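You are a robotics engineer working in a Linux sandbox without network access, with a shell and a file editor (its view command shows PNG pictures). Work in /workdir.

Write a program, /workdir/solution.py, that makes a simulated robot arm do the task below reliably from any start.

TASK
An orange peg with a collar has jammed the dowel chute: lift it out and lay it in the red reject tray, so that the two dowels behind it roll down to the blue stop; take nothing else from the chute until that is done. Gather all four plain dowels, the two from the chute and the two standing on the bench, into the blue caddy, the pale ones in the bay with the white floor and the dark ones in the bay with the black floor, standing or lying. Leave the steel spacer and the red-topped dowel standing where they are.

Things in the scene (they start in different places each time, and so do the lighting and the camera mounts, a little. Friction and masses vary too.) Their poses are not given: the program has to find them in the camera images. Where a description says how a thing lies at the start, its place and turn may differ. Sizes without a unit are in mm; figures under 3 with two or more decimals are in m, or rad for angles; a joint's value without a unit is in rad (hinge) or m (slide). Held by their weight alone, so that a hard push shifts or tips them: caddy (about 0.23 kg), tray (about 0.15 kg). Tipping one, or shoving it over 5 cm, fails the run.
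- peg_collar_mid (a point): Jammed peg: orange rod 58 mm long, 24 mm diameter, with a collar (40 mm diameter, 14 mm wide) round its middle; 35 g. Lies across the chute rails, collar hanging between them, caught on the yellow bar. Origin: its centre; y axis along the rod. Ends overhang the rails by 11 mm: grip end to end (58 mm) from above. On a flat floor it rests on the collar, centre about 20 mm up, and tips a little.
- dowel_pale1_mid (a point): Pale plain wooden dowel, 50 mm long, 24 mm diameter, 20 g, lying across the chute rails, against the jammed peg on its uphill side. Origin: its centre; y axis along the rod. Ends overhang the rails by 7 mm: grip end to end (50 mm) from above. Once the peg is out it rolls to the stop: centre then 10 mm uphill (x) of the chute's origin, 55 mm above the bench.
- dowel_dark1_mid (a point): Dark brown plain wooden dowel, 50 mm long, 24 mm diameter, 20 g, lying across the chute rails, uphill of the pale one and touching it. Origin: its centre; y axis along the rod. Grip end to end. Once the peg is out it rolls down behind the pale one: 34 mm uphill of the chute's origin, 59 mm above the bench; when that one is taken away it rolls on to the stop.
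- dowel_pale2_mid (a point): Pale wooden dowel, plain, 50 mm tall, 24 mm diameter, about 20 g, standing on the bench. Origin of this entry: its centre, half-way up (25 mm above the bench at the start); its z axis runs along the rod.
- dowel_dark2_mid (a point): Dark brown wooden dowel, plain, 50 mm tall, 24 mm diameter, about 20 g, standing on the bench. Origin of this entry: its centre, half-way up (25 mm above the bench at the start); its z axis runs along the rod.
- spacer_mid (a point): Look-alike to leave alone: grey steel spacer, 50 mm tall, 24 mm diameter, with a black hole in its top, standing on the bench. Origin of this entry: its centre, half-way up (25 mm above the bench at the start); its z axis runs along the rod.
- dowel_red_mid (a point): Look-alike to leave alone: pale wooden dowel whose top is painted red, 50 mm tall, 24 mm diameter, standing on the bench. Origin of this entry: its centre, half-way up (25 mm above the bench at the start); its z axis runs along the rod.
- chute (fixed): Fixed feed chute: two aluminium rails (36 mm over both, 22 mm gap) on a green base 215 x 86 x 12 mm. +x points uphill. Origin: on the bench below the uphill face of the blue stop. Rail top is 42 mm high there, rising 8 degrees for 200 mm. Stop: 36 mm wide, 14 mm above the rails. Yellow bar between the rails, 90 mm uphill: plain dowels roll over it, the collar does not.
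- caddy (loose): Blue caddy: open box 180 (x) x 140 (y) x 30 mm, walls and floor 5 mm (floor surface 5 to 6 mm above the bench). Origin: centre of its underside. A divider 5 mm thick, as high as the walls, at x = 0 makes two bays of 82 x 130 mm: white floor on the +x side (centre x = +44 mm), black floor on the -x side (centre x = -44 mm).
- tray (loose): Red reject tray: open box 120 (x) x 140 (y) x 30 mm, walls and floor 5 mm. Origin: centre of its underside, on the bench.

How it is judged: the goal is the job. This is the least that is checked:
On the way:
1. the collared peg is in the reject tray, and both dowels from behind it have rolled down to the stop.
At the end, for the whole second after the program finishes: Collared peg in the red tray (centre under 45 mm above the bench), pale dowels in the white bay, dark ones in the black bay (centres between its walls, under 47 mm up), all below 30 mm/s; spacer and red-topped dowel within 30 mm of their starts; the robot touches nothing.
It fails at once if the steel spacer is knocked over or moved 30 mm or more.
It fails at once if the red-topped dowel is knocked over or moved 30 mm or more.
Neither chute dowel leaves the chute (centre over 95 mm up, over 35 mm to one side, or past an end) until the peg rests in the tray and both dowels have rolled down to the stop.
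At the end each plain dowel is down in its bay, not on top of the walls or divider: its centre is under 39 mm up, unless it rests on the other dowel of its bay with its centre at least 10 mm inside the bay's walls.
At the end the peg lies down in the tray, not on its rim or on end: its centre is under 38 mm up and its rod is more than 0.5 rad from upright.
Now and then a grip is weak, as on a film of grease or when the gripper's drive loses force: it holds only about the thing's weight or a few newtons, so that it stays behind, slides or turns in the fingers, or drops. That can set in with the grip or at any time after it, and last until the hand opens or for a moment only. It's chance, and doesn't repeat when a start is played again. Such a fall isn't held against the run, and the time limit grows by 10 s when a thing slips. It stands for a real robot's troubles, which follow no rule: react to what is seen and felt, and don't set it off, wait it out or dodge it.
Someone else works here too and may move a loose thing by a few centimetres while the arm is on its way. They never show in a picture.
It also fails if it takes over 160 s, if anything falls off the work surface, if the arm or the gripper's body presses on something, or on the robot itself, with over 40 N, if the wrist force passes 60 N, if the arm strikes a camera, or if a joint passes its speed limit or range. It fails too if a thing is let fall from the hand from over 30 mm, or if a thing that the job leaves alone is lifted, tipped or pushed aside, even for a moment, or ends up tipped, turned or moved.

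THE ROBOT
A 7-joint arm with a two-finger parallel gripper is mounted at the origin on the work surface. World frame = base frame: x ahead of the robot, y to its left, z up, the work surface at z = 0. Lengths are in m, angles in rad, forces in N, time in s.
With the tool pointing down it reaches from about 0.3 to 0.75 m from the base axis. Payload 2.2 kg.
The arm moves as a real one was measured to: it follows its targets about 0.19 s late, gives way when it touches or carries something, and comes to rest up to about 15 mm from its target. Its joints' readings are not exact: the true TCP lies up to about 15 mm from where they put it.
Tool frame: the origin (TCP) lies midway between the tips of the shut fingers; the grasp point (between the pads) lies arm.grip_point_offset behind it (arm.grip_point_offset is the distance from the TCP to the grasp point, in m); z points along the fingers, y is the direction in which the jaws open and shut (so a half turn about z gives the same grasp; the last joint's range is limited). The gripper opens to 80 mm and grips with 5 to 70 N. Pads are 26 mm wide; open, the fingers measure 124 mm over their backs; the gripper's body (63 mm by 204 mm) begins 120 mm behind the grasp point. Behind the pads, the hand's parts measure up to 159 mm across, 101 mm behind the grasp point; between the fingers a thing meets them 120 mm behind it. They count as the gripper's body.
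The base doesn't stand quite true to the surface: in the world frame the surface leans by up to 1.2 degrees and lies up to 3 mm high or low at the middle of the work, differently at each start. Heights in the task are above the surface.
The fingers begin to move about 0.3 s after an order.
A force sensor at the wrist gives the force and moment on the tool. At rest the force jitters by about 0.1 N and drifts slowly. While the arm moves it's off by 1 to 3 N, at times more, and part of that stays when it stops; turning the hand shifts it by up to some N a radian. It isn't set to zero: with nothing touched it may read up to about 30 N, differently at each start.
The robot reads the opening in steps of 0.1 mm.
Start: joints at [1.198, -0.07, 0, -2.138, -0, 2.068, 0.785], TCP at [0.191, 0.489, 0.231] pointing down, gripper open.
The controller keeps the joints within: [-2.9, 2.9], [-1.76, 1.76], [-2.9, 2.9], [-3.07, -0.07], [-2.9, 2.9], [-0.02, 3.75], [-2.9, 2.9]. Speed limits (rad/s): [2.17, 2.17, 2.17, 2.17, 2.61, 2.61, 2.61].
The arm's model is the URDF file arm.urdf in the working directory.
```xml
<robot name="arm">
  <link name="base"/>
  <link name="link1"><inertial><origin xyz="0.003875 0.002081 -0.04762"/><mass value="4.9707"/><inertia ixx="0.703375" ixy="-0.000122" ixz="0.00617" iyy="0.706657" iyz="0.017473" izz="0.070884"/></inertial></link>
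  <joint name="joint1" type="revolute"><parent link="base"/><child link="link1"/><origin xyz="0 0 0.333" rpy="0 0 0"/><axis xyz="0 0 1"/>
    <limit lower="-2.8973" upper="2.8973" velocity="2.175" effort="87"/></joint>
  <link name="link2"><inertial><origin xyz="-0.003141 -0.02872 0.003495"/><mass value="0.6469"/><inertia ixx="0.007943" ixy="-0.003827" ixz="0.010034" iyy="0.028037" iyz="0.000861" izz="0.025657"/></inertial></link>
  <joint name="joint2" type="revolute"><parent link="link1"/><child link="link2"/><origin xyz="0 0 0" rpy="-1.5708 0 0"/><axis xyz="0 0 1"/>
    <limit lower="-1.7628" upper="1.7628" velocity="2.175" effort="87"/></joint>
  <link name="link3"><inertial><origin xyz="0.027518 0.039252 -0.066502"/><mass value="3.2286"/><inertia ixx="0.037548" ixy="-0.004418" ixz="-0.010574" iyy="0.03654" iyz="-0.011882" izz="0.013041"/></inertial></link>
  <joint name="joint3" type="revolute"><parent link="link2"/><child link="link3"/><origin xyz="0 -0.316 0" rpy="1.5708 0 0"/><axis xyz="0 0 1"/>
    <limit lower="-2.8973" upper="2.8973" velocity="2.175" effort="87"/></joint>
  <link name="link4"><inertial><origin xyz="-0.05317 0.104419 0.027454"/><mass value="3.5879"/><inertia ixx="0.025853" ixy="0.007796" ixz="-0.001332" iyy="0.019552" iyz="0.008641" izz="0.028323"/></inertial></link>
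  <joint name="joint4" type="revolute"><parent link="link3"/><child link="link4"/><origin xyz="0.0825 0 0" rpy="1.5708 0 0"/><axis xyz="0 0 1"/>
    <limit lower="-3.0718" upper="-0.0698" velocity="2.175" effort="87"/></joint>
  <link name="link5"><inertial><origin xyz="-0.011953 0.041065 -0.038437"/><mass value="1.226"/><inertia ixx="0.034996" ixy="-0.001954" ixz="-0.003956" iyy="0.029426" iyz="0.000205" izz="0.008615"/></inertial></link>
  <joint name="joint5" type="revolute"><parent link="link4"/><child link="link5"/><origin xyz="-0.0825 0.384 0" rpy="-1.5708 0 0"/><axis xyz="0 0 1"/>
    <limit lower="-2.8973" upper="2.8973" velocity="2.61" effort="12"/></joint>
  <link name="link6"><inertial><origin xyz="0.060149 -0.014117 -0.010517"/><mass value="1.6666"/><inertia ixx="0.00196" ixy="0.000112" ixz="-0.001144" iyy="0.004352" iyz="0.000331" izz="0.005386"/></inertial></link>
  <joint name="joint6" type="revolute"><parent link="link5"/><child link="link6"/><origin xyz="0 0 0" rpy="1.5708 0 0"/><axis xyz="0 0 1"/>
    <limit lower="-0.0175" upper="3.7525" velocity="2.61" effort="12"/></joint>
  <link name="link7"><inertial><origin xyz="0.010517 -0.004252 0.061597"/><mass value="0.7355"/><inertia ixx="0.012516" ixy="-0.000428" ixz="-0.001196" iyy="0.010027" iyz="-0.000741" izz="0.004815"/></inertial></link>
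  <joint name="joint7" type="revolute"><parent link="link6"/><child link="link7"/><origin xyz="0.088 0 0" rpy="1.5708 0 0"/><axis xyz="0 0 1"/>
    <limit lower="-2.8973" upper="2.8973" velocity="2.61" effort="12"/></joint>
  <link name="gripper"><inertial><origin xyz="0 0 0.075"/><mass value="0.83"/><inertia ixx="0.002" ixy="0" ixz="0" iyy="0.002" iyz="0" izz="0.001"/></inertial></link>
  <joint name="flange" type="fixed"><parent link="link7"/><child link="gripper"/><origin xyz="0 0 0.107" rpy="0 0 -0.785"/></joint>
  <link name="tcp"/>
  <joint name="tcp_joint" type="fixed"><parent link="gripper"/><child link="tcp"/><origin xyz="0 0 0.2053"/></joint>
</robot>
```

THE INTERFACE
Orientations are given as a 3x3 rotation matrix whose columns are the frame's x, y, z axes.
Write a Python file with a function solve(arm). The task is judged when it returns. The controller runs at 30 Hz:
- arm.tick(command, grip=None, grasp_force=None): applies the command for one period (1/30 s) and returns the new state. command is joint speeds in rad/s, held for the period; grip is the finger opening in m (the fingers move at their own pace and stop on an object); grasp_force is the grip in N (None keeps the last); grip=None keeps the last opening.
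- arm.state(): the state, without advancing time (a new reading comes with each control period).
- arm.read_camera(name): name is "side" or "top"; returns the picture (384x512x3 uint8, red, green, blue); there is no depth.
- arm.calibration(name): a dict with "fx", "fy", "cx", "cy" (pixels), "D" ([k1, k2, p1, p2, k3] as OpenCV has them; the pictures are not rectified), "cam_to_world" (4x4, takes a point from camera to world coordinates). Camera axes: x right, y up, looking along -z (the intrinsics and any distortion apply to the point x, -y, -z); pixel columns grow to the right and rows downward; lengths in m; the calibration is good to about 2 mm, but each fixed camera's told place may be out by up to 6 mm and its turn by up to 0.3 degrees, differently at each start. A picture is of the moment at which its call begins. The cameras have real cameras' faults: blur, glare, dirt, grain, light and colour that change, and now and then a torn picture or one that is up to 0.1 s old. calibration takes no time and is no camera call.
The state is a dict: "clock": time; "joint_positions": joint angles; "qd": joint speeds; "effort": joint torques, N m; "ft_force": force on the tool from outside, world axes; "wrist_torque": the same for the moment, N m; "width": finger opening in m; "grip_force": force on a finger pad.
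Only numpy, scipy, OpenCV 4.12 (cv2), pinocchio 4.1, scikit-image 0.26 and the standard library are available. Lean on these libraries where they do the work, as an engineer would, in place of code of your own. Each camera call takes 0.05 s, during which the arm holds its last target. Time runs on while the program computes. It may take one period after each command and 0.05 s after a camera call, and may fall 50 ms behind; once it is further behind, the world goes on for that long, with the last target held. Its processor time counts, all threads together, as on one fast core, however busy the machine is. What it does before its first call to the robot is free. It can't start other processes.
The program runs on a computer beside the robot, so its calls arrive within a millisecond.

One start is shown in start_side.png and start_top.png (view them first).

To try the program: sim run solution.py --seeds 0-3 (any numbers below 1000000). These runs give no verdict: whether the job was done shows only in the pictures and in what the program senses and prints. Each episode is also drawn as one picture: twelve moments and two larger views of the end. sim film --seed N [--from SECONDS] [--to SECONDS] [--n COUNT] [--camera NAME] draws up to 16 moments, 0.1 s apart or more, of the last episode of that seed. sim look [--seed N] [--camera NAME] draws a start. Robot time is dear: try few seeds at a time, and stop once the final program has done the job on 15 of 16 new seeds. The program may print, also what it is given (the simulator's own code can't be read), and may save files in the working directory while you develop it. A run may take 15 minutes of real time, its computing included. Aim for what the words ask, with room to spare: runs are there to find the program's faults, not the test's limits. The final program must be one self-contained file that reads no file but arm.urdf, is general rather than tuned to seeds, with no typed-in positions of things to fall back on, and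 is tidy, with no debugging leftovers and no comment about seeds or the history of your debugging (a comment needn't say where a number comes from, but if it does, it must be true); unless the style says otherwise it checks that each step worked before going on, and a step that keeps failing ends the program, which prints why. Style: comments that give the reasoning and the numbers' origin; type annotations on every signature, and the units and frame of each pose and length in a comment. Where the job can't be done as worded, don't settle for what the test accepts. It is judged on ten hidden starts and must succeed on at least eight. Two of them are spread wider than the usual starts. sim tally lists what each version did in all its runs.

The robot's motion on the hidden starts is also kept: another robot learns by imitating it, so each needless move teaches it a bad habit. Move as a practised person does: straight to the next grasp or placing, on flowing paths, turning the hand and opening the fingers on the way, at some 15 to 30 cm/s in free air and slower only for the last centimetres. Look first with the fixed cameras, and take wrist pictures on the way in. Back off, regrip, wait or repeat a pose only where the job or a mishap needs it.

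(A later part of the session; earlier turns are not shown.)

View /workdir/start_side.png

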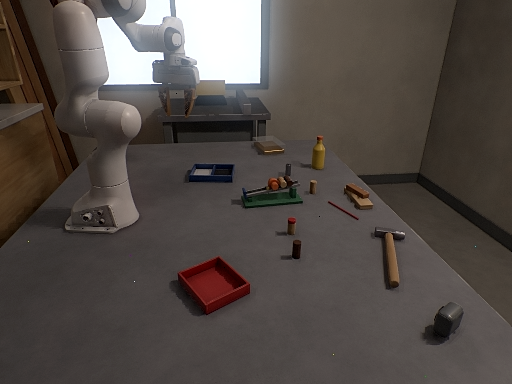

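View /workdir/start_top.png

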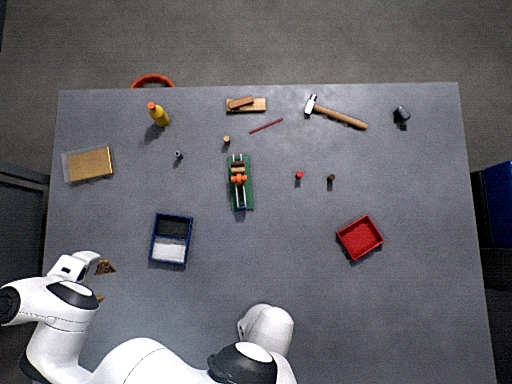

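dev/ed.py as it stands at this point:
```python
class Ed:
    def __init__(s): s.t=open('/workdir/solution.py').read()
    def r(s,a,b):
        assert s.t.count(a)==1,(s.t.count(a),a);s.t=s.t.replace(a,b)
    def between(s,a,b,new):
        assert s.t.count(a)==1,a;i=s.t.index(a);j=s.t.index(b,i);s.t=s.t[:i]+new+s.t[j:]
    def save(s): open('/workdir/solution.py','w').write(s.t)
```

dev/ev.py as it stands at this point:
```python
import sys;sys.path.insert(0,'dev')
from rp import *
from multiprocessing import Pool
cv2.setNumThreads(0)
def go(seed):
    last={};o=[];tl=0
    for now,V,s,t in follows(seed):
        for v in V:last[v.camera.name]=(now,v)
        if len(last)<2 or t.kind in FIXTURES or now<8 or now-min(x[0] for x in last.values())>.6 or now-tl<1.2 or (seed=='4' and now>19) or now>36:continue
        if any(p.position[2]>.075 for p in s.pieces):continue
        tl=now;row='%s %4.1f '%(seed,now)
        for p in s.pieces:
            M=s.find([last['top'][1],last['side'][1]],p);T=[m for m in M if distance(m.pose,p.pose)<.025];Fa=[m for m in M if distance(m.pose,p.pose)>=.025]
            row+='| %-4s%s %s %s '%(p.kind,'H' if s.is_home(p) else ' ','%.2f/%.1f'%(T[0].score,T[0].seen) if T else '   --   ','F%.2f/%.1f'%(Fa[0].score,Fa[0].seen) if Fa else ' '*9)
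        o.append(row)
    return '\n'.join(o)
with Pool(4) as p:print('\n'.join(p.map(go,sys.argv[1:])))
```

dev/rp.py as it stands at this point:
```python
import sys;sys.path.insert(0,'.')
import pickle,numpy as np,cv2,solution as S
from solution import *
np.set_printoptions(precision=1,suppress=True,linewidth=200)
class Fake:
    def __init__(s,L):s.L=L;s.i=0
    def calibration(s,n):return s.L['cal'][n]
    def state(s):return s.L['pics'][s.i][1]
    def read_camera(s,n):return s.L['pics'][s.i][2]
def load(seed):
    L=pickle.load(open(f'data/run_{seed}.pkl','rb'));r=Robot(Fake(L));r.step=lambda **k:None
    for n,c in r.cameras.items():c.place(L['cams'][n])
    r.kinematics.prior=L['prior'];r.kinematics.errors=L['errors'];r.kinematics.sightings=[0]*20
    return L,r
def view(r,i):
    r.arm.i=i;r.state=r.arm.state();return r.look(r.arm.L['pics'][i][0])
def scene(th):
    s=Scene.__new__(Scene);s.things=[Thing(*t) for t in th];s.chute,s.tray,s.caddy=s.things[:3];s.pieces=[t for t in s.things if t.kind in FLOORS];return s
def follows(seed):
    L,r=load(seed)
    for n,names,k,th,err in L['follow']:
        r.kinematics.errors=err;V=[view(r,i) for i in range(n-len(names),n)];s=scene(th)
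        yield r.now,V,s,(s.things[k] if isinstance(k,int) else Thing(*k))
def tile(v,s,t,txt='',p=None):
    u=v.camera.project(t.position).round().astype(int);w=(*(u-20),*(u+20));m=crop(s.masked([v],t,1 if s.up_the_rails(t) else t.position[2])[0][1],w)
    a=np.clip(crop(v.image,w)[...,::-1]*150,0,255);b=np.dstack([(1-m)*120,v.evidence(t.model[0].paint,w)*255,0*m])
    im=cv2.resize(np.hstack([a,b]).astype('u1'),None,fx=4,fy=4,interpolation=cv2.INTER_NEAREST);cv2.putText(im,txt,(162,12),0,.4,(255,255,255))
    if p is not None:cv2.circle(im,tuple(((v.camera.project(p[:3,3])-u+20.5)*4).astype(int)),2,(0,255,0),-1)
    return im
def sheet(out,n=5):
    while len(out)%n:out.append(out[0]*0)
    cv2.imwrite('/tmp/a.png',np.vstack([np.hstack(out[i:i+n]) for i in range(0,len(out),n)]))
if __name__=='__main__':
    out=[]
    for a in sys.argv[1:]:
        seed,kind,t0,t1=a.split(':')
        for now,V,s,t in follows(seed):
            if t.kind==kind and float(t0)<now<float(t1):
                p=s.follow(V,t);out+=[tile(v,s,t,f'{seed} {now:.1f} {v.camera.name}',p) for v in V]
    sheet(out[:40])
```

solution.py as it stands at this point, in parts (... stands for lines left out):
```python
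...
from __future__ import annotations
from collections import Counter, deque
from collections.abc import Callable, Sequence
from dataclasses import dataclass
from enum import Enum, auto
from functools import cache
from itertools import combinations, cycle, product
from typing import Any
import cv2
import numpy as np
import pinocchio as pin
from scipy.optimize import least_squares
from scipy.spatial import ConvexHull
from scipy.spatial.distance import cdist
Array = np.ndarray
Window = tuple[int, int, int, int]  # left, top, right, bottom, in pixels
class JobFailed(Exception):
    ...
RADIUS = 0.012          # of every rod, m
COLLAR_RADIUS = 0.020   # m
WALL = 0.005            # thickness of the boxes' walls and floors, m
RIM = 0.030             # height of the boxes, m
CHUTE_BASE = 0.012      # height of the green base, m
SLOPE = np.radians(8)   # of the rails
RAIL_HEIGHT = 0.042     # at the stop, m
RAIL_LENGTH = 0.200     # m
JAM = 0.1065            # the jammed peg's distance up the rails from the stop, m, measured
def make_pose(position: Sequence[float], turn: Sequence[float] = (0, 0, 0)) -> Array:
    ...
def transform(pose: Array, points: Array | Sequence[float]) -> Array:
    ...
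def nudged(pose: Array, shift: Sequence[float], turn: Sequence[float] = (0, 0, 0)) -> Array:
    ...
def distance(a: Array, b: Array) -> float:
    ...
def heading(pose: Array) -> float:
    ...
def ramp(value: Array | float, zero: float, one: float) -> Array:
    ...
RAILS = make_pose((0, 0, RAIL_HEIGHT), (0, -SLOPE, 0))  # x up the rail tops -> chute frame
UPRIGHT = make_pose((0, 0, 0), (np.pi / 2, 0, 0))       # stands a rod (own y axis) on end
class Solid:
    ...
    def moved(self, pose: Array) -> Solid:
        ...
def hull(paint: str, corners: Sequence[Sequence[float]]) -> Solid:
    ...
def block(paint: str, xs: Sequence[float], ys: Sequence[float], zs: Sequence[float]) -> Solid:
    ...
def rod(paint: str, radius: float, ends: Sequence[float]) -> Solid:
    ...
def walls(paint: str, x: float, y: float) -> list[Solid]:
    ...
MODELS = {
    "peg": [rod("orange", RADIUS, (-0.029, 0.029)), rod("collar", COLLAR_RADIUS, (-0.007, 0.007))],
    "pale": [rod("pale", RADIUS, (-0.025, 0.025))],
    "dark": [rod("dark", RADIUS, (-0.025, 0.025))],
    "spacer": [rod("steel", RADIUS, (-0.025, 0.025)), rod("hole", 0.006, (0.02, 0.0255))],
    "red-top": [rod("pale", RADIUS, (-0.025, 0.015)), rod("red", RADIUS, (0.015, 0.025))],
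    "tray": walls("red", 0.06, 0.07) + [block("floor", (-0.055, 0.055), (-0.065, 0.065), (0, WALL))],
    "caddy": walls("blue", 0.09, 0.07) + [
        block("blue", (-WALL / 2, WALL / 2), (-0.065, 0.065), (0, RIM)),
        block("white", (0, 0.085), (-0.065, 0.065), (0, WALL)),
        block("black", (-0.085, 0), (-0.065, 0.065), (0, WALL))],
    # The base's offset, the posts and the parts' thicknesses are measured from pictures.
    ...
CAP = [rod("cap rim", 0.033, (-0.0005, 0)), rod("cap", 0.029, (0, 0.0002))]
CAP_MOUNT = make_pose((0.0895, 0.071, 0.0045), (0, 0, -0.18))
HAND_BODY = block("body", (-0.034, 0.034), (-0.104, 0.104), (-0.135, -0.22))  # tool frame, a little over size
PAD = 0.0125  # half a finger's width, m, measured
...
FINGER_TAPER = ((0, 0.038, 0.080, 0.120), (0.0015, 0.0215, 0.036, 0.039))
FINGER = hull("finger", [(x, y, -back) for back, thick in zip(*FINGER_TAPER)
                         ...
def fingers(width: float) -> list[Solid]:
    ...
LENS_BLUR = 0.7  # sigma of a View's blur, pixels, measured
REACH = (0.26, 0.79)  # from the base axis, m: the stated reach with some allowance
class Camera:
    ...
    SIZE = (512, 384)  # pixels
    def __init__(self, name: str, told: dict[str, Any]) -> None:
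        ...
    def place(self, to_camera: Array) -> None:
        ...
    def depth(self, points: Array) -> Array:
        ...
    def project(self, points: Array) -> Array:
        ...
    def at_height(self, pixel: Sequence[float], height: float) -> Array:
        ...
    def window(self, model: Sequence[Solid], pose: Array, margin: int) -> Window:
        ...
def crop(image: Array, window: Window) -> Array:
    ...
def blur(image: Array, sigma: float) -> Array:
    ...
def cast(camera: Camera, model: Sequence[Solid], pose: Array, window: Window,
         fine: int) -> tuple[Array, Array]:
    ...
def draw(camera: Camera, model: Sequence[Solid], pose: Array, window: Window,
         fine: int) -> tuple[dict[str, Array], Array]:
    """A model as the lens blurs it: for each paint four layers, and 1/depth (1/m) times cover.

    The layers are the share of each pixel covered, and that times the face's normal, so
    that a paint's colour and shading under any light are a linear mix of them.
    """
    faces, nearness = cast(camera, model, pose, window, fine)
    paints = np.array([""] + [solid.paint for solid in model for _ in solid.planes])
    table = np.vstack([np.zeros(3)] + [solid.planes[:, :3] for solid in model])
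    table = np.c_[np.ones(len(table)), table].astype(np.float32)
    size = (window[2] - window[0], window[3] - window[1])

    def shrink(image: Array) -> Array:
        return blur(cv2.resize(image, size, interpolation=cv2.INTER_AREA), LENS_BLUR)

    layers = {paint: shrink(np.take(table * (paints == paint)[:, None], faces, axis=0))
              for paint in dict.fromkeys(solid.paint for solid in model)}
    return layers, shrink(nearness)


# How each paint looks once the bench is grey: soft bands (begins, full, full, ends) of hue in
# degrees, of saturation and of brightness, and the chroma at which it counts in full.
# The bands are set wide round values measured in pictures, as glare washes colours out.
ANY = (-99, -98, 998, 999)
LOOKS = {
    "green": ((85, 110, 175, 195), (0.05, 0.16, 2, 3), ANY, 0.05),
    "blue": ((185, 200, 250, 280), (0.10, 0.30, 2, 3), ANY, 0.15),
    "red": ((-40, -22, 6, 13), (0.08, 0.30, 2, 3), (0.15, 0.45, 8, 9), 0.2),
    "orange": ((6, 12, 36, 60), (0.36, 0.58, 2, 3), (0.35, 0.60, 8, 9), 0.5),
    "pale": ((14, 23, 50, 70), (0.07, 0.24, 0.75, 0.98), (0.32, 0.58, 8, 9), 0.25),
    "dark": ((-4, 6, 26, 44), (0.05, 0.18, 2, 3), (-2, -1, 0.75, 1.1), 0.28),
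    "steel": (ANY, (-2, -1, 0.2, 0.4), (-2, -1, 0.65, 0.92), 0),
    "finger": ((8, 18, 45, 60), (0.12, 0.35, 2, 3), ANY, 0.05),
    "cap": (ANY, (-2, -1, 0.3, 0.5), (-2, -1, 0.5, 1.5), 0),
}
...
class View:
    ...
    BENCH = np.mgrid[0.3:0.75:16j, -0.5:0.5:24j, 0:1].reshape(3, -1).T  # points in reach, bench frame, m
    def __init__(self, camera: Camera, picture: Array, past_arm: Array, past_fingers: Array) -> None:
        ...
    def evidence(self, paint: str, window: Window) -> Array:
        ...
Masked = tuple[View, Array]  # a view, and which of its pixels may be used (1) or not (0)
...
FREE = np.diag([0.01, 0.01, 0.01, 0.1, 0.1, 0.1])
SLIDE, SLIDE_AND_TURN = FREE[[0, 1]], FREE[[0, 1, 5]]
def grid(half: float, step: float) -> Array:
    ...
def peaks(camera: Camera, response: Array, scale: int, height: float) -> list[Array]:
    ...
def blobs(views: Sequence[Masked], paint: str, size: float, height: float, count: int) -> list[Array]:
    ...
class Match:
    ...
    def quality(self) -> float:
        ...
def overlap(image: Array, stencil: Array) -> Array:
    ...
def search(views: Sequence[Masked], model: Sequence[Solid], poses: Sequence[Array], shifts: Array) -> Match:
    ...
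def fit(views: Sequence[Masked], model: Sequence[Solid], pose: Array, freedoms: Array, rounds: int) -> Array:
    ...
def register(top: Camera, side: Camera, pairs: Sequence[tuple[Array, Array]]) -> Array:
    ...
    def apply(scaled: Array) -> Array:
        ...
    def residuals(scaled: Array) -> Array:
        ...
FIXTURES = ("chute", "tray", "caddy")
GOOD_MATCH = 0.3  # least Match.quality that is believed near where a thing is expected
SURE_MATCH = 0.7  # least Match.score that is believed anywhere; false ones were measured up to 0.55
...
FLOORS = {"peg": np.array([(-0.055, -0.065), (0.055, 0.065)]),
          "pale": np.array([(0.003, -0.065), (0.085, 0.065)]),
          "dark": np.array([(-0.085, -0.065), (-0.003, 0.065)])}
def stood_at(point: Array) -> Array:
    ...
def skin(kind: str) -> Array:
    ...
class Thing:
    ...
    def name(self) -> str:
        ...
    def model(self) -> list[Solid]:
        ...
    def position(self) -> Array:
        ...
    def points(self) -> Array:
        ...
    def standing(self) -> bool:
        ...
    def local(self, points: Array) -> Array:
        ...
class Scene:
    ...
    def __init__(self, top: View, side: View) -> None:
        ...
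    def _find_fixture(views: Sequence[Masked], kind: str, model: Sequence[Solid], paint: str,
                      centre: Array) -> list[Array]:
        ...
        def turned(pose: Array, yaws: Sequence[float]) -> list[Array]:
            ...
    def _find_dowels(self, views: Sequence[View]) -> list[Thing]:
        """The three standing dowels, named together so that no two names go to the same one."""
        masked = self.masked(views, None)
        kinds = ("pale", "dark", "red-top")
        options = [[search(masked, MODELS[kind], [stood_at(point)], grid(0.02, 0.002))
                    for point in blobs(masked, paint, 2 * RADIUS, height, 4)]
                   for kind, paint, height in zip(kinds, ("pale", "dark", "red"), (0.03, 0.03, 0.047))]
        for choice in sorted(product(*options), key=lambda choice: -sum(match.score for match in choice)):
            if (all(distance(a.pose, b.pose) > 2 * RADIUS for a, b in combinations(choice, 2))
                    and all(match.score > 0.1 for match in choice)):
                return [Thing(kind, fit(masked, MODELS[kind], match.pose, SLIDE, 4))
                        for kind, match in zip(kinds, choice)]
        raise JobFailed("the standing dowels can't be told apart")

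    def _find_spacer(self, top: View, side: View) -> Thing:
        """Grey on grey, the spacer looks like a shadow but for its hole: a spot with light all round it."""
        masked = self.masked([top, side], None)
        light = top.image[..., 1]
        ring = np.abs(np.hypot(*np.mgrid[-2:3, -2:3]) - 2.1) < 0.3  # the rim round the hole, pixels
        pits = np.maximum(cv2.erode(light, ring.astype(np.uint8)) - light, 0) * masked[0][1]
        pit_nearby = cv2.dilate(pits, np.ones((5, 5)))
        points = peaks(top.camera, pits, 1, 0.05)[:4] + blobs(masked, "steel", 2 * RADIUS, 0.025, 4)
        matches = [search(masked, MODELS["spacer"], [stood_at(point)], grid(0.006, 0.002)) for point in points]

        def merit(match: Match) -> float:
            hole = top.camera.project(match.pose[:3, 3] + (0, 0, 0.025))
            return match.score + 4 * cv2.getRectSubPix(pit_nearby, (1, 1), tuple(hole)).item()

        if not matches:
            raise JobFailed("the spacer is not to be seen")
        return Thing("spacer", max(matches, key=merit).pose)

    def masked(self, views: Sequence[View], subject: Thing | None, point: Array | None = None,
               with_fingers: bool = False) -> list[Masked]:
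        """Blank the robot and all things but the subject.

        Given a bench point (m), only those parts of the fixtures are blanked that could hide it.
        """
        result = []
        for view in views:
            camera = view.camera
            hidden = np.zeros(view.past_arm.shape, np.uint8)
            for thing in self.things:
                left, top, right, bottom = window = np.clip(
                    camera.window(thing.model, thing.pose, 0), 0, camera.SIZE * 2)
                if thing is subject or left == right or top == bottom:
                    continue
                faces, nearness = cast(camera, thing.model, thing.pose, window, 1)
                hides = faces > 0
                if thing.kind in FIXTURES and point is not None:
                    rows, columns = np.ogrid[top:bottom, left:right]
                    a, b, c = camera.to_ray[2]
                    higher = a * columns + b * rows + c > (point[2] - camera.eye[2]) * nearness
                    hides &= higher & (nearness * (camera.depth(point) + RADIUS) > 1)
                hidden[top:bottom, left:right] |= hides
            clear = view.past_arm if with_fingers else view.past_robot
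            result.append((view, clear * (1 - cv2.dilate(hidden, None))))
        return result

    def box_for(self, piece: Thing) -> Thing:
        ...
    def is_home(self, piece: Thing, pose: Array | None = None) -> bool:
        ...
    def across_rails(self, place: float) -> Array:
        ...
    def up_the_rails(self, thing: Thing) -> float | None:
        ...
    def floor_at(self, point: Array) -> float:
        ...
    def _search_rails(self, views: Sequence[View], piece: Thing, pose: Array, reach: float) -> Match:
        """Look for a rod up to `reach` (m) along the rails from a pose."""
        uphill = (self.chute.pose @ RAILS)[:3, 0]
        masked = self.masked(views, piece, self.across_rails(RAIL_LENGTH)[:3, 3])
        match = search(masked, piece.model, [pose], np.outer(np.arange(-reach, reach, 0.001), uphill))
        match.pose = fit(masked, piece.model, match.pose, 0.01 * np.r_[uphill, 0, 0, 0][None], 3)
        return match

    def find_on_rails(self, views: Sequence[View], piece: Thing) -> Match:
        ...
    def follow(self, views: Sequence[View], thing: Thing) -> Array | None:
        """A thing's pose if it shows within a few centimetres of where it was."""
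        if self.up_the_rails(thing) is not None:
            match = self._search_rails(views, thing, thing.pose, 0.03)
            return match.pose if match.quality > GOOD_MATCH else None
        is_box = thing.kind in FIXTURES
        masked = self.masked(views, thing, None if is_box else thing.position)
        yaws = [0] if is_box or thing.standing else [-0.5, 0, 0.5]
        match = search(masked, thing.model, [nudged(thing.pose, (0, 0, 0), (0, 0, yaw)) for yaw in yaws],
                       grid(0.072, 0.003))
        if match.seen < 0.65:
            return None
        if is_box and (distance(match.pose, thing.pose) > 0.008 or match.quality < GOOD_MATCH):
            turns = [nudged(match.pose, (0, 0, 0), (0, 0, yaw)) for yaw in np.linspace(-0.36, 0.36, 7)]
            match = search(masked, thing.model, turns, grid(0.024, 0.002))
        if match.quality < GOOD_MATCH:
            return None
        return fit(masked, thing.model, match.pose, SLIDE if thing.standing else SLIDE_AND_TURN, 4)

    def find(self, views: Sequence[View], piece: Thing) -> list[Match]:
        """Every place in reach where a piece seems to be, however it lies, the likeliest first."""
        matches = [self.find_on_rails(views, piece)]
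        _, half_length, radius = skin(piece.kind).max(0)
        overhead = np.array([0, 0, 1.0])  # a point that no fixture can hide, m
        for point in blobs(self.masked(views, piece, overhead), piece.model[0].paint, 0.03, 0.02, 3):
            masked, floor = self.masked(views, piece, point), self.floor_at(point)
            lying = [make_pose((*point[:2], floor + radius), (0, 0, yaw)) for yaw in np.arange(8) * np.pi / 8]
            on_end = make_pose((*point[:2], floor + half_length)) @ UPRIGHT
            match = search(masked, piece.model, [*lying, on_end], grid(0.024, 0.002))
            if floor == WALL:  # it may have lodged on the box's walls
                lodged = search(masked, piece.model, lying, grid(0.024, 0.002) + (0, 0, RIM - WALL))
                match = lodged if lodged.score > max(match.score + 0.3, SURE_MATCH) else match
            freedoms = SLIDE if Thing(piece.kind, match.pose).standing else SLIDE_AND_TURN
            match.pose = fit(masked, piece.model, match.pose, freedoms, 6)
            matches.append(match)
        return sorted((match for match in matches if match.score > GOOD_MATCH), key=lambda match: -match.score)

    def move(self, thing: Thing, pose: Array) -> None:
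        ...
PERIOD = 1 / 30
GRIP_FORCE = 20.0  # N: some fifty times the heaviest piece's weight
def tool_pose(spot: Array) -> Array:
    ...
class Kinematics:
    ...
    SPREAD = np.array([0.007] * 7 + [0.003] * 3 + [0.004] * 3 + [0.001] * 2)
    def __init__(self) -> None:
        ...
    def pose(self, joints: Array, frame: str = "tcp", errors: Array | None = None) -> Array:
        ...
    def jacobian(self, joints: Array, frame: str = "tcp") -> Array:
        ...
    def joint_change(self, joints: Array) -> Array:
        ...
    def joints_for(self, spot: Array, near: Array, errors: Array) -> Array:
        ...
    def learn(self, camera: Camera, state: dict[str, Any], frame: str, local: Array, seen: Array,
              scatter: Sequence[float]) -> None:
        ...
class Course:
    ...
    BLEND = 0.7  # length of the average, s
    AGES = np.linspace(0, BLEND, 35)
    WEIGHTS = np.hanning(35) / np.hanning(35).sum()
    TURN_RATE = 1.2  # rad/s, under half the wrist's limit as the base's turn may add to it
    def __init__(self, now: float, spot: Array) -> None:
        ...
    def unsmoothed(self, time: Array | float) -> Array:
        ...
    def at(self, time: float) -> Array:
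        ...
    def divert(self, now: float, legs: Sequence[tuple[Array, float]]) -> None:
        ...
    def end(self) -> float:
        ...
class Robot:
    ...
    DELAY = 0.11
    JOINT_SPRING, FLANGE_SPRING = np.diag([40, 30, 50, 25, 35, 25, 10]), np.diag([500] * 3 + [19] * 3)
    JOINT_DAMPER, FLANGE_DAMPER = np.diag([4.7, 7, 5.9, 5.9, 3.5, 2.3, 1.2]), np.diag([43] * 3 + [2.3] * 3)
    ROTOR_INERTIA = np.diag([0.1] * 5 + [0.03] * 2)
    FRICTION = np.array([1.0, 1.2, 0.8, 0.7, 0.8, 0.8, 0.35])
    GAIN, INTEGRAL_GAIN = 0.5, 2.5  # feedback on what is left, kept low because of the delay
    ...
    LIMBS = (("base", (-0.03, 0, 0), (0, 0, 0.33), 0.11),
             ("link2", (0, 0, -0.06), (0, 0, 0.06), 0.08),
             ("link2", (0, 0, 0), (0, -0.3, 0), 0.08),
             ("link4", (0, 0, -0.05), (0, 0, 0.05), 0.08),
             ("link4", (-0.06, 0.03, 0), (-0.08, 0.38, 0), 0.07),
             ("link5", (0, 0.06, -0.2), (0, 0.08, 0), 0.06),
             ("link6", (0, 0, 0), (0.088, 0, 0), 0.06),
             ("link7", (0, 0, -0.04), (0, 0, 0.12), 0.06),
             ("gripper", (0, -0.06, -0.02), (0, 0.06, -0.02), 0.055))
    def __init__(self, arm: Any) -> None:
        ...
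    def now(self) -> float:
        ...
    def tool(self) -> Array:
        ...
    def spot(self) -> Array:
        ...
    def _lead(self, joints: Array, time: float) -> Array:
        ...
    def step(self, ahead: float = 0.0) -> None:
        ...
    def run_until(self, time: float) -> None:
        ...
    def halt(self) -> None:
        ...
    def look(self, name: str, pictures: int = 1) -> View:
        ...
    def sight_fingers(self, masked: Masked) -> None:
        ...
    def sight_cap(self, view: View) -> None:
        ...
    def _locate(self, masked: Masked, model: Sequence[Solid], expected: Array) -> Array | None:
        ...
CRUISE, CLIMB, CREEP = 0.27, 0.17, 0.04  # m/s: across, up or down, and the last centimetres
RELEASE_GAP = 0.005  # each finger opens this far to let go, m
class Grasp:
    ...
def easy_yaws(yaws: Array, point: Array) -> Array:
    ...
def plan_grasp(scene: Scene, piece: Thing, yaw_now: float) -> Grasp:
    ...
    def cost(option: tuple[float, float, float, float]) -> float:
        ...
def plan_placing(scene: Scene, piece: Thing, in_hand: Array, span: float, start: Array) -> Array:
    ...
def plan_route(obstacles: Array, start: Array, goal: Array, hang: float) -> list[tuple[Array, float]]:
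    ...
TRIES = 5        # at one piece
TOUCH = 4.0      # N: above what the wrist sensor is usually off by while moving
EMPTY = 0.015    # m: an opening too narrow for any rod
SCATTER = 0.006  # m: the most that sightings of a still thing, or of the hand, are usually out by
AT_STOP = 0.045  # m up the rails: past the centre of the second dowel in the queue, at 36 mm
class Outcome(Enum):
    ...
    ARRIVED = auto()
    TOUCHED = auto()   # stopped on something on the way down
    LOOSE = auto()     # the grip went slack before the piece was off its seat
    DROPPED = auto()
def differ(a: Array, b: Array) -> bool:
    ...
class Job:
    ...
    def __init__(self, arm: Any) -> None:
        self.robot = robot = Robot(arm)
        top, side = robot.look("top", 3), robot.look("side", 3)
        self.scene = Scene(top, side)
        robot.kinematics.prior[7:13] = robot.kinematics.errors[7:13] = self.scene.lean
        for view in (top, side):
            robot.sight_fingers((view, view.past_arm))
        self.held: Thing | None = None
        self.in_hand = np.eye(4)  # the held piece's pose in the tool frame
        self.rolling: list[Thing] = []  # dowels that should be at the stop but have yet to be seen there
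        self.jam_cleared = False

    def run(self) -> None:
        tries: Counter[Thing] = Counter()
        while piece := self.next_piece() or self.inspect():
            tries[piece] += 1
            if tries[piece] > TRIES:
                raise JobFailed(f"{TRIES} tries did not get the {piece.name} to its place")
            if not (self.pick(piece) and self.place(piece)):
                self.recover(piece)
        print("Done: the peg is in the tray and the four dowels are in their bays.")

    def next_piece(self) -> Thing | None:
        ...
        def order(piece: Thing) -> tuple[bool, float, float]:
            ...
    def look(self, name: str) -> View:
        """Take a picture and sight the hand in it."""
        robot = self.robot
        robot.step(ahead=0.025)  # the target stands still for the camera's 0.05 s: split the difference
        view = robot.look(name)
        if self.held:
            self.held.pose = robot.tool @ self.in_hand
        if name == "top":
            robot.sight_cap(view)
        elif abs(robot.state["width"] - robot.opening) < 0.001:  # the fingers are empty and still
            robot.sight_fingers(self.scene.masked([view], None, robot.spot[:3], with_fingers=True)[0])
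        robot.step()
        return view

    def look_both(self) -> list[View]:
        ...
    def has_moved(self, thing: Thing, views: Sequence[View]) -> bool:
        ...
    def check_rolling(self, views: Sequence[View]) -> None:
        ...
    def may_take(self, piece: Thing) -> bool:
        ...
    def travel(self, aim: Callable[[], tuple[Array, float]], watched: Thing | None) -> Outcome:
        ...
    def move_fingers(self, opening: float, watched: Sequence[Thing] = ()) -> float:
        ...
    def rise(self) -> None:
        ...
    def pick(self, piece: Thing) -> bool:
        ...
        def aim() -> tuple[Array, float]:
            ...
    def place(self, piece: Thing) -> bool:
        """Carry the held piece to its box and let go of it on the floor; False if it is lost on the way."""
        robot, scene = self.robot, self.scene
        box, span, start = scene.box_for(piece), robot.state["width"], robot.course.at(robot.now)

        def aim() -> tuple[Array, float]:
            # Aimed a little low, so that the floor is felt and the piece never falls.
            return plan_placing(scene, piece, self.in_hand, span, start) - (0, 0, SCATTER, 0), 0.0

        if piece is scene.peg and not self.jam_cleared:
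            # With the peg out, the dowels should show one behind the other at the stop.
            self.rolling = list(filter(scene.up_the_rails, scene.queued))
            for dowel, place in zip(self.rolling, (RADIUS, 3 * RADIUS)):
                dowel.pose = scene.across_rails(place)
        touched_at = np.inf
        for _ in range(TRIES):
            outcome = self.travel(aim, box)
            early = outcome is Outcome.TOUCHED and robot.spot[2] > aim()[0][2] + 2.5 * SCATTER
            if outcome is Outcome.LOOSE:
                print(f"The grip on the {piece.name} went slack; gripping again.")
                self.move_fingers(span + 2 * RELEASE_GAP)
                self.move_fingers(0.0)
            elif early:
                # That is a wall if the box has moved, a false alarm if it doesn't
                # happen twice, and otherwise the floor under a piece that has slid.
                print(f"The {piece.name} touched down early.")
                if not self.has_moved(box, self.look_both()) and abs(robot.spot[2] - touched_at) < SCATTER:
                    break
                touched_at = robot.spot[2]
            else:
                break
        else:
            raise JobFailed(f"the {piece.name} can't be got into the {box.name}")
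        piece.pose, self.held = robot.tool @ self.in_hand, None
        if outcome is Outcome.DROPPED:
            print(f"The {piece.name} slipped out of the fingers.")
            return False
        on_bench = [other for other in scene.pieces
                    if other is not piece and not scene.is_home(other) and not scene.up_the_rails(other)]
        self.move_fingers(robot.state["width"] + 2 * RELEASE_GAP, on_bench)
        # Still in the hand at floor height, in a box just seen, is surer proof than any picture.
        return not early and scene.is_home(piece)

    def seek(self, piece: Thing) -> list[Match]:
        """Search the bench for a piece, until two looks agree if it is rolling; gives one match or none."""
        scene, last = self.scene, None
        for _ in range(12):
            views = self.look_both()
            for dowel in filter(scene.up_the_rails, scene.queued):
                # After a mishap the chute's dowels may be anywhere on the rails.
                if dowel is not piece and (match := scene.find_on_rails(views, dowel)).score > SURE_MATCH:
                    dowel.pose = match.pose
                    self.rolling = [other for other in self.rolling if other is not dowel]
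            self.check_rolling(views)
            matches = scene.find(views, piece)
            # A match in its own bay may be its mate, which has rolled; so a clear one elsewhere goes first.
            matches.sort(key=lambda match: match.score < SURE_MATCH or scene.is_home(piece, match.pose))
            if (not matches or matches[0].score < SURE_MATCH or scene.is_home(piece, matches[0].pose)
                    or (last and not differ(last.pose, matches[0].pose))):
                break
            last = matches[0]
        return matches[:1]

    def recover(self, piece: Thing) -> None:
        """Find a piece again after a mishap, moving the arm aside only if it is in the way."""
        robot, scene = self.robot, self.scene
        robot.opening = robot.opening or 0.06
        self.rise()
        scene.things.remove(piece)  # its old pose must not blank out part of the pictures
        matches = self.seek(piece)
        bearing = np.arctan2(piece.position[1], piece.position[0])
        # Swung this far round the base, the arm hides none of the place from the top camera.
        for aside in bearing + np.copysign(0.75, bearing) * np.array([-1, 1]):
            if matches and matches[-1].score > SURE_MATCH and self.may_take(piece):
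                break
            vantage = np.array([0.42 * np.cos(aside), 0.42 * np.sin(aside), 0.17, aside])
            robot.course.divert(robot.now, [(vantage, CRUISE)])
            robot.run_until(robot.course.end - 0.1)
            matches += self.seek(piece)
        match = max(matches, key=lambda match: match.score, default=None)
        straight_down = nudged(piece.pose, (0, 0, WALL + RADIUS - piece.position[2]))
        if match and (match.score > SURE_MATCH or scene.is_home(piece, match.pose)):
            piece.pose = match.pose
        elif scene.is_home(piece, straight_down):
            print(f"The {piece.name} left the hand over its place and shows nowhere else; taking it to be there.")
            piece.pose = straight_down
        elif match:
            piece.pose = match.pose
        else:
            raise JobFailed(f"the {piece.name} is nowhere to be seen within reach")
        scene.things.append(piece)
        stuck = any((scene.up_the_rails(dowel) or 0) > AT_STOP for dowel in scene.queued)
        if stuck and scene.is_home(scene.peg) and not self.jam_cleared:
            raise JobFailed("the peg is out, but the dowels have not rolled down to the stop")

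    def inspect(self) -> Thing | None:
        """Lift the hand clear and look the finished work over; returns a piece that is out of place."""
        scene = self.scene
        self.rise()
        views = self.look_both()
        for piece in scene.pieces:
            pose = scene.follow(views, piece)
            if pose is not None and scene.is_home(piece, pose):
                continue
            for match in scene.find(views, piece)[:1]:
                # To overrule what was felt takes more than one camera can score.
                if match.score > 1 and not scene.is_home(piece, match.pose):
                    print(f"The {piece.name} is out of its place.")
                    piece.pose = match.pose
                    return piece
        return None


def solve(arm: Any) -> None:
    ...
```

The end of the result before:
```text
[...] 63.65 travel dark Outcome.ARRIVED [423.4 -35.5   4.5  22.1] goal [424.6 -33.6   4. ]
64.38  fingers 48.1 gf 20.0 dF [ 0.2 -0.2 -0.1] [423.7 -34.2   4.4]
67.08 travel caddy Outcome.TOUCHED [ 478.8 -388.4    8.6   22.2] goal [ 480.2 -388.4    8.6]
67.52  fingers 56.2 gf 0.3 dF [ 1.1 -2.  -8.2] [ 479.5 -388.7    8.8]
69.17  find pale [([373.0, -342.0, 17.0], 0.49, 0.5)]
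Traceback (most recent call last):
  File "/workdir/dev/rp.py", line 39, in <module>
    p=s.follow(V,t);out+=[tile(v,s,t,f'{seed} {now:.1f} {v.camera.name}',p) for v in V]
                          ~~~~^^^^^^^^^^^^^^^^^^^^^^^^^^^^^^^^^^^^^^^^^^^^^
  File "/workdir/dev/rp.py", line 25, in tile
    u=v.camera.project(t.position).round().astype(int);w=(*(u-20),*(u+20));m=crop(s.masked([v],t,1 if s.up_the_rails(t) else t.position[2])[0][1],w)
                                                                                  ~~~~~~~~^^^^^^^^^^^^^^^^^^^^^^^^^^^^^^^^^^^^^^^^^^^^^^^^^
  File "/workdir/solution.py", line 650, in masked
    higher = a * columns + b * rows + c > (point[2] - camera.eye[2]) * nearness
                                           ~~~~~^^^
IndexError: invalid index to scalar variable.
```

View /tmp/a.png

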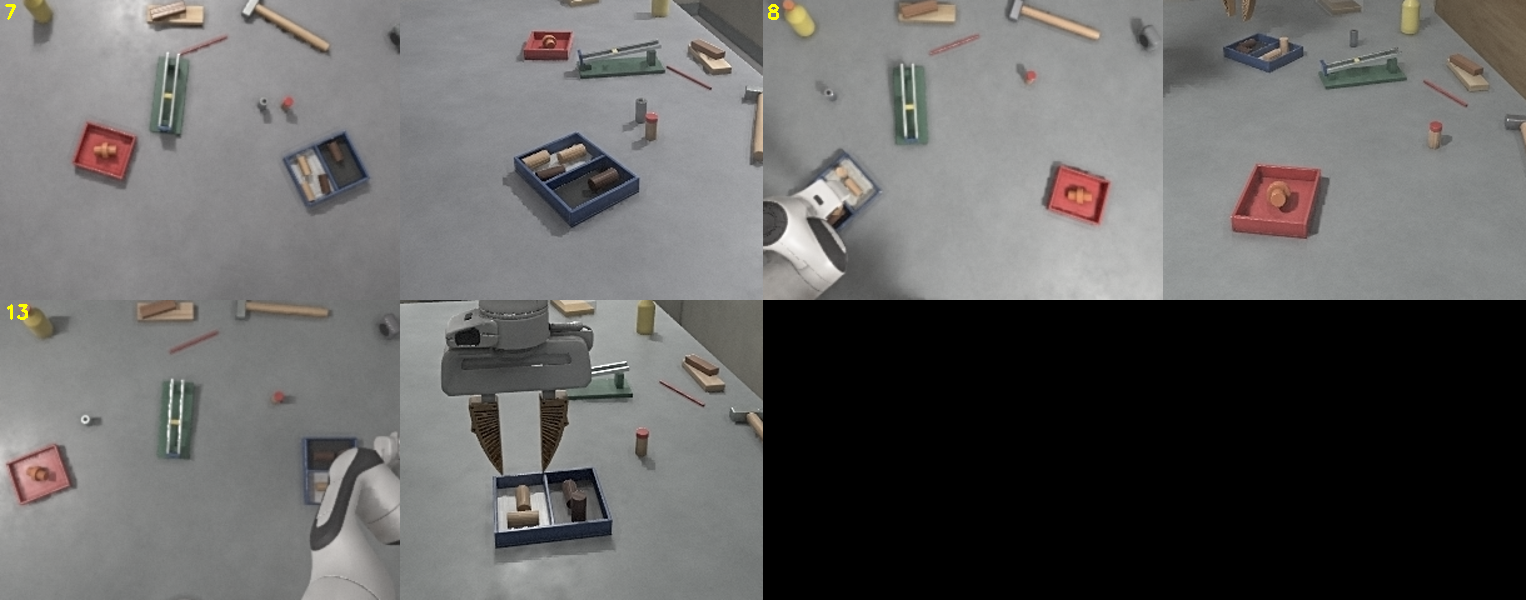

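```bash
cd /workdir; sed -i 's/1 if s.up_the_rails(t) else t.position\[2\]/t.position/' dev/rp.py; python3 - <<'E'
import sys;sys.path.insert(0,'dev')
from ed import Ed
e=Ed()
e.r('"dark": ((-4, 6, 26, 44), (0.05, 0.18, 2, 3)','"dark": ((-3, 7, 23, 34), (0.05, 0.18, 0.8, 1.05)')
e.r('''               with_fingers: bool = False) -> list[Masked]:
        """Blank the robot and all things but the subject.
''','''               with_fingers: bool = False) -> list[Masked]:
        """Blank the robot and all things but the spared ones.
''')
e.r("subject: Thing | None, point","spared: Sequence[Thing], point")
e.r("if thing is subject or","if thing in spared or")
e.r("self.masked(views, None)","self.masked(views, [])")
e.r("self.masked([top, side], None)","self.masked([top, side], [])")
e.r("self.masked(views, piece, self.across","self.masked(views, [piece], self.across")
e.r("self.masked(views, thing, None","self.masked(views, [thing], None")
e.r("masked([view], None, robot","masked([view], [], robot")
e.r("self.masked(views, piece, overhead)","self.masked(views, spared, overhead)")
e.r("self.masked(views, piece, point)","self.masked(views, spared, point)")
e.r("        overhead = np","""        # It may have knocked a dowel of the other colour aside and be lying in its place.
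        spared = [piece] + [other for other in self.pieces
                            if {other.kind, piece.kind} == {"pale", "dark"} and self.is_home(other)]
        overhead = np""")
e.r('''            tries[piece] += 1
            if tries[piece] > TRIES:
                raise JobFailed(f"{TRIES} tries did not get the {piece.name} to its place")
            if not (self.pick(piece) and self.place(piece)):
                self.recover(piece)
''','''            while not self.scene.is_home(piece):
                tries[piece] += 1
                if tries[piece] > TRIES:
                    raise JobFailed(f"{TRIES} tries did not get the {piece.name} to its place")
                if not (self.pick(piece) and self.place(piece)):
                    self.recover(piece)
''')
e.r('''        self.move_fingers(robot.state["width"] + 2 * RELEASE_GAP, on_bench)
''','''        width = robot.state["width"]
        self.move_fingers(width + 2 * RELEASE_GAP, on_bench)
''')
e.r("return not early and scene.is_home(piece)","return not early and abs(width - span) < SCATTER / 2 and scene.is_home(piece)")
e.r("until two looks agree if it is rolling; gives one match or none.","until two looks agree if it may be rolling; the likeliest match first.")
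e.r("        return matches[:1]\n","        return matches\n")
e.r('''            if matches and matches[-1].score > SURE_MATCH''','''            if matches and matches[0].score > SURE_MATCH''')
e.between("            matches += self.seek(piece)","        stuck = any(",'''            matches = self.seek(piece) + matches
        piece.pose = self.best_guess(piece, matches)
        scene.things.append(piece)
        for other in scene.pieces:
            if other.kind != piece.kind and scene.is_home(other) and distance(other.pose, piece.pose) < 0.1:
                self.has_moved(other, self.look_both())  # it may have been knocked aside
''')
e.r("    def inspect(",'''    def best_guess(self, piece: Thing, matches: Sequence[Match]) -> Array:
        """The pose to believe for a lost piece: a sure match, else a faint one near by that is yet untried."""
        scene = self.scene
        for match in matches:
            if match.score > SURE_MATCH:
                return match.pose
        for match in sorted(matches, key=lambda match: -match.score):
            near = distance(match.pose, piece.pose) < 0.3  # m: about twice as far as dropped pieces were found
            if near and all(distance(match.pose, pose) > 2 * RADIUS for pose in self.guesses):
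                self.guesses.append(match.pose)
                return match.pose
        straight_down = nudged(piece.pose, (0, 0, WALL + RADIUS - piece.position[2]))
        if not scene.is_home(piece, straight_down):
            raise JobFailed(f"the {piece.name} is nowhere to be seen within reach")
        print(f"The {piece.name} left the hand over its place and shows nowhere else; taking it to be there.")
        return straight_down

    def inspect(''')
e.r("        self.jam_cleared = False\n","        self.jam_cleared = False\n        self.guesses: list[Array] = []  # poses of the faint matches that have been acted on\n")
e.save()
E
OPENBLAS_NUM_THREADS=1 python3 dev/ev.py 3 5 6 9 2 12; cat > dev/f2.py <<'E'
import sys;sys.path.insert(0,'dev')
from rp import *
for now,V,s,t in follows(sys.argv[1]):
    if t not in s.things:print('%.1f'%now,t.kind,[((m.pose[:3,3]*1e3).round().tolist(),round(float(m.score),2)) for m in s.find(V,t)])
E
python3 dev/f2.py 7
```

```text
3  8.4 | peg H    --              | pale  1.28/1.5 F0.33/1.4 | dark  0.92/1.8 F0.36/1.2 | pale  1.37/2.0 F0.62/2.0 | dark  0.81/2.0 F0.36/1.2 
3 10.0 | peg H 0.38/0.9           | pale  1.29/1.5 F0.34/1.4 | dark  0.90/1.7 F0.34/0.8 | pale  1.36/2.0 F0.62/2.0 | dark  0.83/2.0           
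3 15.2 | peg H 1.05/1.9           | pale  0.92/1.0           | darkH    --              | pale  0.90/1.0 F0.37/1.0 | dark  0.69/1.0           
3 16.5 | peg H 1.10/1.9           | pale  1.78/2.0 F0.42/1.5 | darkH    --    F0.31/1.0 | pale  1.38/2.0 F0.36/1.0 | dark  0.70/1.1 F0.31/1.0 
3 22.0 | peg H 0.73/1.0           | paleH 0.48/0.6 F0.34/1.0 | darkH    --    F0.35/1.2 | pale  0.89/1.2 F0.34/1.0 | dark  0.54/1.0 F0.35/1.2 
3 23.6 | peg H 1.34/1.9           | paleH 0.85/1.0 F0.36/1.0 | darkH    --    F0.33/1.8 | pale  1.09/1.6 F0.36/1.0 | dark     --    F0.33/1.8 
3 28.8 | peg H 1.04/1.9           | paleH 0.83/1.0 F0.59/2.0 | darkH    --              | pale  1.36/1.8 F0.59/2.0 | darkH    --              
3 30.4 | peg H 1.03/1.9           | paleH 1.37/1.7 F0.64/2.0 | darkH    --              | pale  0.82/1.0 F0.64/2.0 | darkH    --              
5  8.8 | peg H    --              | pale  0.69/0.8           | dark  0.58/0.8           | pale  1.62/2.0 F0.35/1.0 | dark  0.86/2.0           
5 10.3 | peg H    --              | pale  0.69/0.8 F0.42/2.0 | dark  0.58/0.8           | pale  1.29/1.7 F0.42/2.0 | dark  0.83/1.8           
5 11.8 | peg H 1.52/2.0           | pale  0.31/0.7 F0.31/1.5 | dark  0.38/0.7           | pale  1.78/2.0 F0.31/1.5 | dark     --    F0.56/1.8 
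5 15.9 | peg H 1.51/2.0           | pale  1.62/2.0 F0.45/0.6 | darkH    --              | pale  1.60/2.0 F0.38/1.4 | dark  1.04/2.0           
5 17.5 | peg H 1.51/2.0           | pale  1.68/2.0 F0.48/0.6 | darkH    --              | pale  1.61/2.0 F0.35/1.4 | dark  1.01/2.0           
5 22.0 | peg H 1.53/2.0           | paleH    --    F0.39/2.0 | darkH    --              | pale  1.58/2.0 F0.39/2.0 | dark  0.95/2.0           
5 23.6 | peg H 1.56/2.0           | paleH    --    F0.34/1.4 | darkH    --              | pale  1.62/2.0 F0.34/1.4 | dark  0.99/2.0           
5 25.1 | peg H 1.64/2.0           | paleH    --    F0.42/2.0 | darkH 0.80/1.5           | pale  0.85/1.0 F0.42/2.0 | dark     --    F0.51/1.7 
5 31.4 | peg H 1.54/2.0           | paleH 0.98/1.2 F0.42/2.0 | darkH 0.67/1.6           | paleH    --    F0.42/2.0 | dark  1.03/2.0           
5 32.9 | peg H 1.56/2.0           | paleH    --    F0.35/1.4 | darkH    --              | paleH    --    F0.35/1.4 | dark  1.05/2.0           
5 34.4 | peg H 1.52/2.0           | paleH    --    F0.30/1.6 | darkH 0.79/1.6 F0.31/1.7 | paleH 0.40/1.2 F0.42/0.8 | dark     --    F0.53/2.0 
6  8.2 | peg H    --              | pale  1.33/1.6 F0.42/1.5 | dark  0.99/1.9 F0.37/1.5 | pale  1.24/2.0 F0.56/2.0 | dark  0.98/1.8           
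6  9.5 | peg H    --              | pale  1.23/1.4 F0.41/1.4 | dark  0.86/1.9 F0.36/1.5 | pale  1.53/2.0 F0.52/2.0 | dark  0.78/1.8           
6 15.1 | peg H 1.37/2.0           | pale  1.48/2.0 F0.49/1.5 | darkH    --              | pale  1.63/2.0           | dark  0.67/1.8           
6 16.7 | peg H 1.35/2.0           | pale  1.72/2.0 F0.50/1.5 | darkH    --    F0.45/0.7 | pale  1.71/2.0 F0.35/2.0 | dark  0.77/1.8           
6 18.2 | peg H 1.43/2.0           | pale  1.74/1.9 F0.49/0.5 | darkH 1.11/1.5 F0.37/1.3 | pale  1.82/2.0 F0.58/2.0 | dark  0.33/0.7 F0.37/1.3 
6 22.9 | peg H 1.42/2.0           | paleH    --    F0.31/2.0 | darkH    --              | pale  1.57/2.0 F0.31/2.0 | dark  0.63/1.8           
6 24.4 | peg H 1.44/2.0           | paleH 0.41/0.5           | darkH    --    F0.37/0.6 | pale  1.65/2.0           | dark  0.60/1.8           
6 29.2 | peg H 1.42/2.0           | paleH 1.27/1.4           | darkH    --    F0.39/0.6 | pale  1.59/2.0           | darkH    --              
6 30.6 | peg H 1.38/2.0 F0.31/1.7 | paleH 1.26/1.4 F0.32/2.0 | darkH    --    F0.46/0.7 | pale  1.59/2.0 F0.32/2.0 | darkH    --              
6 32.0 | peg H 1.40/2.0           | paleH 0.39/0.5 F0.46/2.0 | darkH 1.00/1.5 F0.39/1.8 | pale  1.72/2.0 F0.46/2.0 | darkH 0.90/1.6 F0.39/1.8 
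9  8.2 | peg H    --              | pale     --              | dark  0.52/0.8           | pale  1.08/2.0           | dark  0.40/1.0           
9  9.4 | peg H    --              | pale     --              | dark  0.62/0.9           | pale  1.15/2.0           | dark  0.48/1.0           
9 11.0 | peg H    --              | pale     --              | dark     --              | pale  1.07/2.0           | dark  0.34/1.0           
9 15.9 | peg H 1.27/2.0           | pale  1.07/2.0 F0.44/1.5 | darkH    --              | pale  0.99/1.9           | dark  0.56/2.0           
9 17.4 | peg H 1.19/2.0           | pale  1.08/2.0 F0.40/1.5 | darkH    --              | pale  1.08/1.9           | dark  0.52/2.0           
9 23.0 | peg H 1.20/2.0           | paleH    --    F0.34/2.0 | darkH    --              | pale  1.03/2.0 F0.34/2.0 | dark  0.75/2.0           
9 24.4 | peg H 1.32/2.0           | paleH 0.50/0.7 F0.32/2.0 | darkH 0.42/1.6           | pale  1.01/2.0 F0.32/2.0 | dark  0.79/2.0           
9 29.6 | peg H 1.39/2.0           | paleH 0.33/0.5 F0.31/2.0 | darkH    --              | pale  1.03/2.0 F0.31/2.0 | darkH    --              
9 31.1 | peg H 1.40/2.0           | paleH 0.48/0.7 F0.31/2.0 | darkH    --              | pale  0.98/1.9 F0.31/2.0 | darkH    --              
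9 32.5 | peg H 1.19/2.0           | paleH 0.77/1.5 F0.32/1.9 | darkH 0.44/1.5           | pale     --    F0.85/1.0 | darkH 0.31/1.5           
2  8.8 | peg H    --              | pale  1.38/1.6 F0.36/0.4 | dark  0.92/1.9 F0.32/0.6 | pale  1.64/2.0           | dark     --              
2 10.2 | peg H 0.86/1.2           | pale  0.67/0.8 F0.33/0.4 | dark     --              | pale  1.64/2.0           | dark  0.57/1.5 F0.30/1.3 
2 12.4 | peg H 0.92/1.0           | pale     --              | dark     --              | pale  1.66/2.0           | dark  0.52/1.0           
2 14.8 | peg H 0.92/1.0           | pale     --              | darkH 0.44/0.9           | pale  1.61/2.0           | dark  0.54/1.0           
2 20.6 | peg H 0.93/1.0           | paleH 0.85/1.0           | darkH 1.08/2.0           | pale  1.61/2.0           | dark  0.65/1.5 F0.42/1.4 
2 27.2 | peg H 0.91/1.0           | paleH 0.64/0.9           | darkH 0.49/1.0           | paleH    --    F0.51/0.7 | dark  0.51/1.0           
2 28.7 | peg H    --              | paleH 1.37/1.6           | darkH 0.61/2.0 F0.37/1.7 | paleH 1.12/1.4 F0.37/0.7 | dark     --    F0.37/1.7 
12  9.3 | peg H 0.58/0.6           | pale  0.77/1.1 F0.42/0.5 | dark  1.00/1.8 F0.42/0.7 | pale  1.50/1.6           | dark  1.06/2.0           
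12 15.6 | peg H 1.38/1.6           | pale     --    F0.34/1.0 | darkH 0.96/1.4           | pale  1.10/1.2 F0.34/1.0 | dark  0.71/1.2           
12 21.8 | peg H 1.07/1.1           | paleH 0.88/1.0           | darkH 0.81/1.2 F0.38/1.5 | pale  1.13/1.2           | dark  1.17/2.0 F0.38/1.5 
12 28.4 | peg H 1.59/2.0           | paleH 0.88/1.0           | darkH 0.59/1.0           | pale  0.91/1.0           | darkH 0.50/0.8           
12 29.9 | peg H 0.97/1.1           | paleH 1.70/2.0 F0.40/2.0 | darkH 1.40/2.0           | pale     --    F0.87/0.9 | darkH 1.11/1.8           
15.7 dark [([390.0, -307.0, 17.0], 0.6)]
18.1 dark [([390.0, -307.0, 17.0], 1.02), ([408.0, 172.0, 12.0], 0.37), ([472.0, 154.0, 12.0], 0.32)]
18.6 dark [([390.0, -307.0, 17.0], 1.0), ([408.0, 172.0, 12.0], 0.38), ([473.0, 154.0, 12.0], 0.36)]
24.9 pale [([500.0, -110.0, 12.0], 1.35)]
25.3 pale [([500.0, -110.0, 12.0], 1.35)]
43.5 pale [([489.0, -4.0, 12.0], 1.77), ([431.0, -400.0, 17.0], 0.43)]
43.9 pale [([489.0, -4.0, 12.0], 1.76), ([431.0, -400.0, 17.0], 0.45)]
58.1 dark [([449.0, -21.0, 12.0], 0.64), ([447.0, -24.0, 12.0], 0.63), ([408.0, 170.0, 12.0], 0.38), ([473.0, 153.0, 12.0], 0.36)]
60.7 dark [([425.0, -34.0, 12.0], 1.23), ([425.0, -34.0, 12.0], 1.19), ([474.0, 152.0, 12.0], 0.32), ([421.0, 167.0, 12.0], 0.3)]
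61.1 dark [([425.0, -34.0, 12.0], 1.26), ([425.0, -34.0, 12.0], 1.23), ([425.0, 165.0, 12.0], 0.35), ([474.0, 153.0, 12.0], 0.33)]
```

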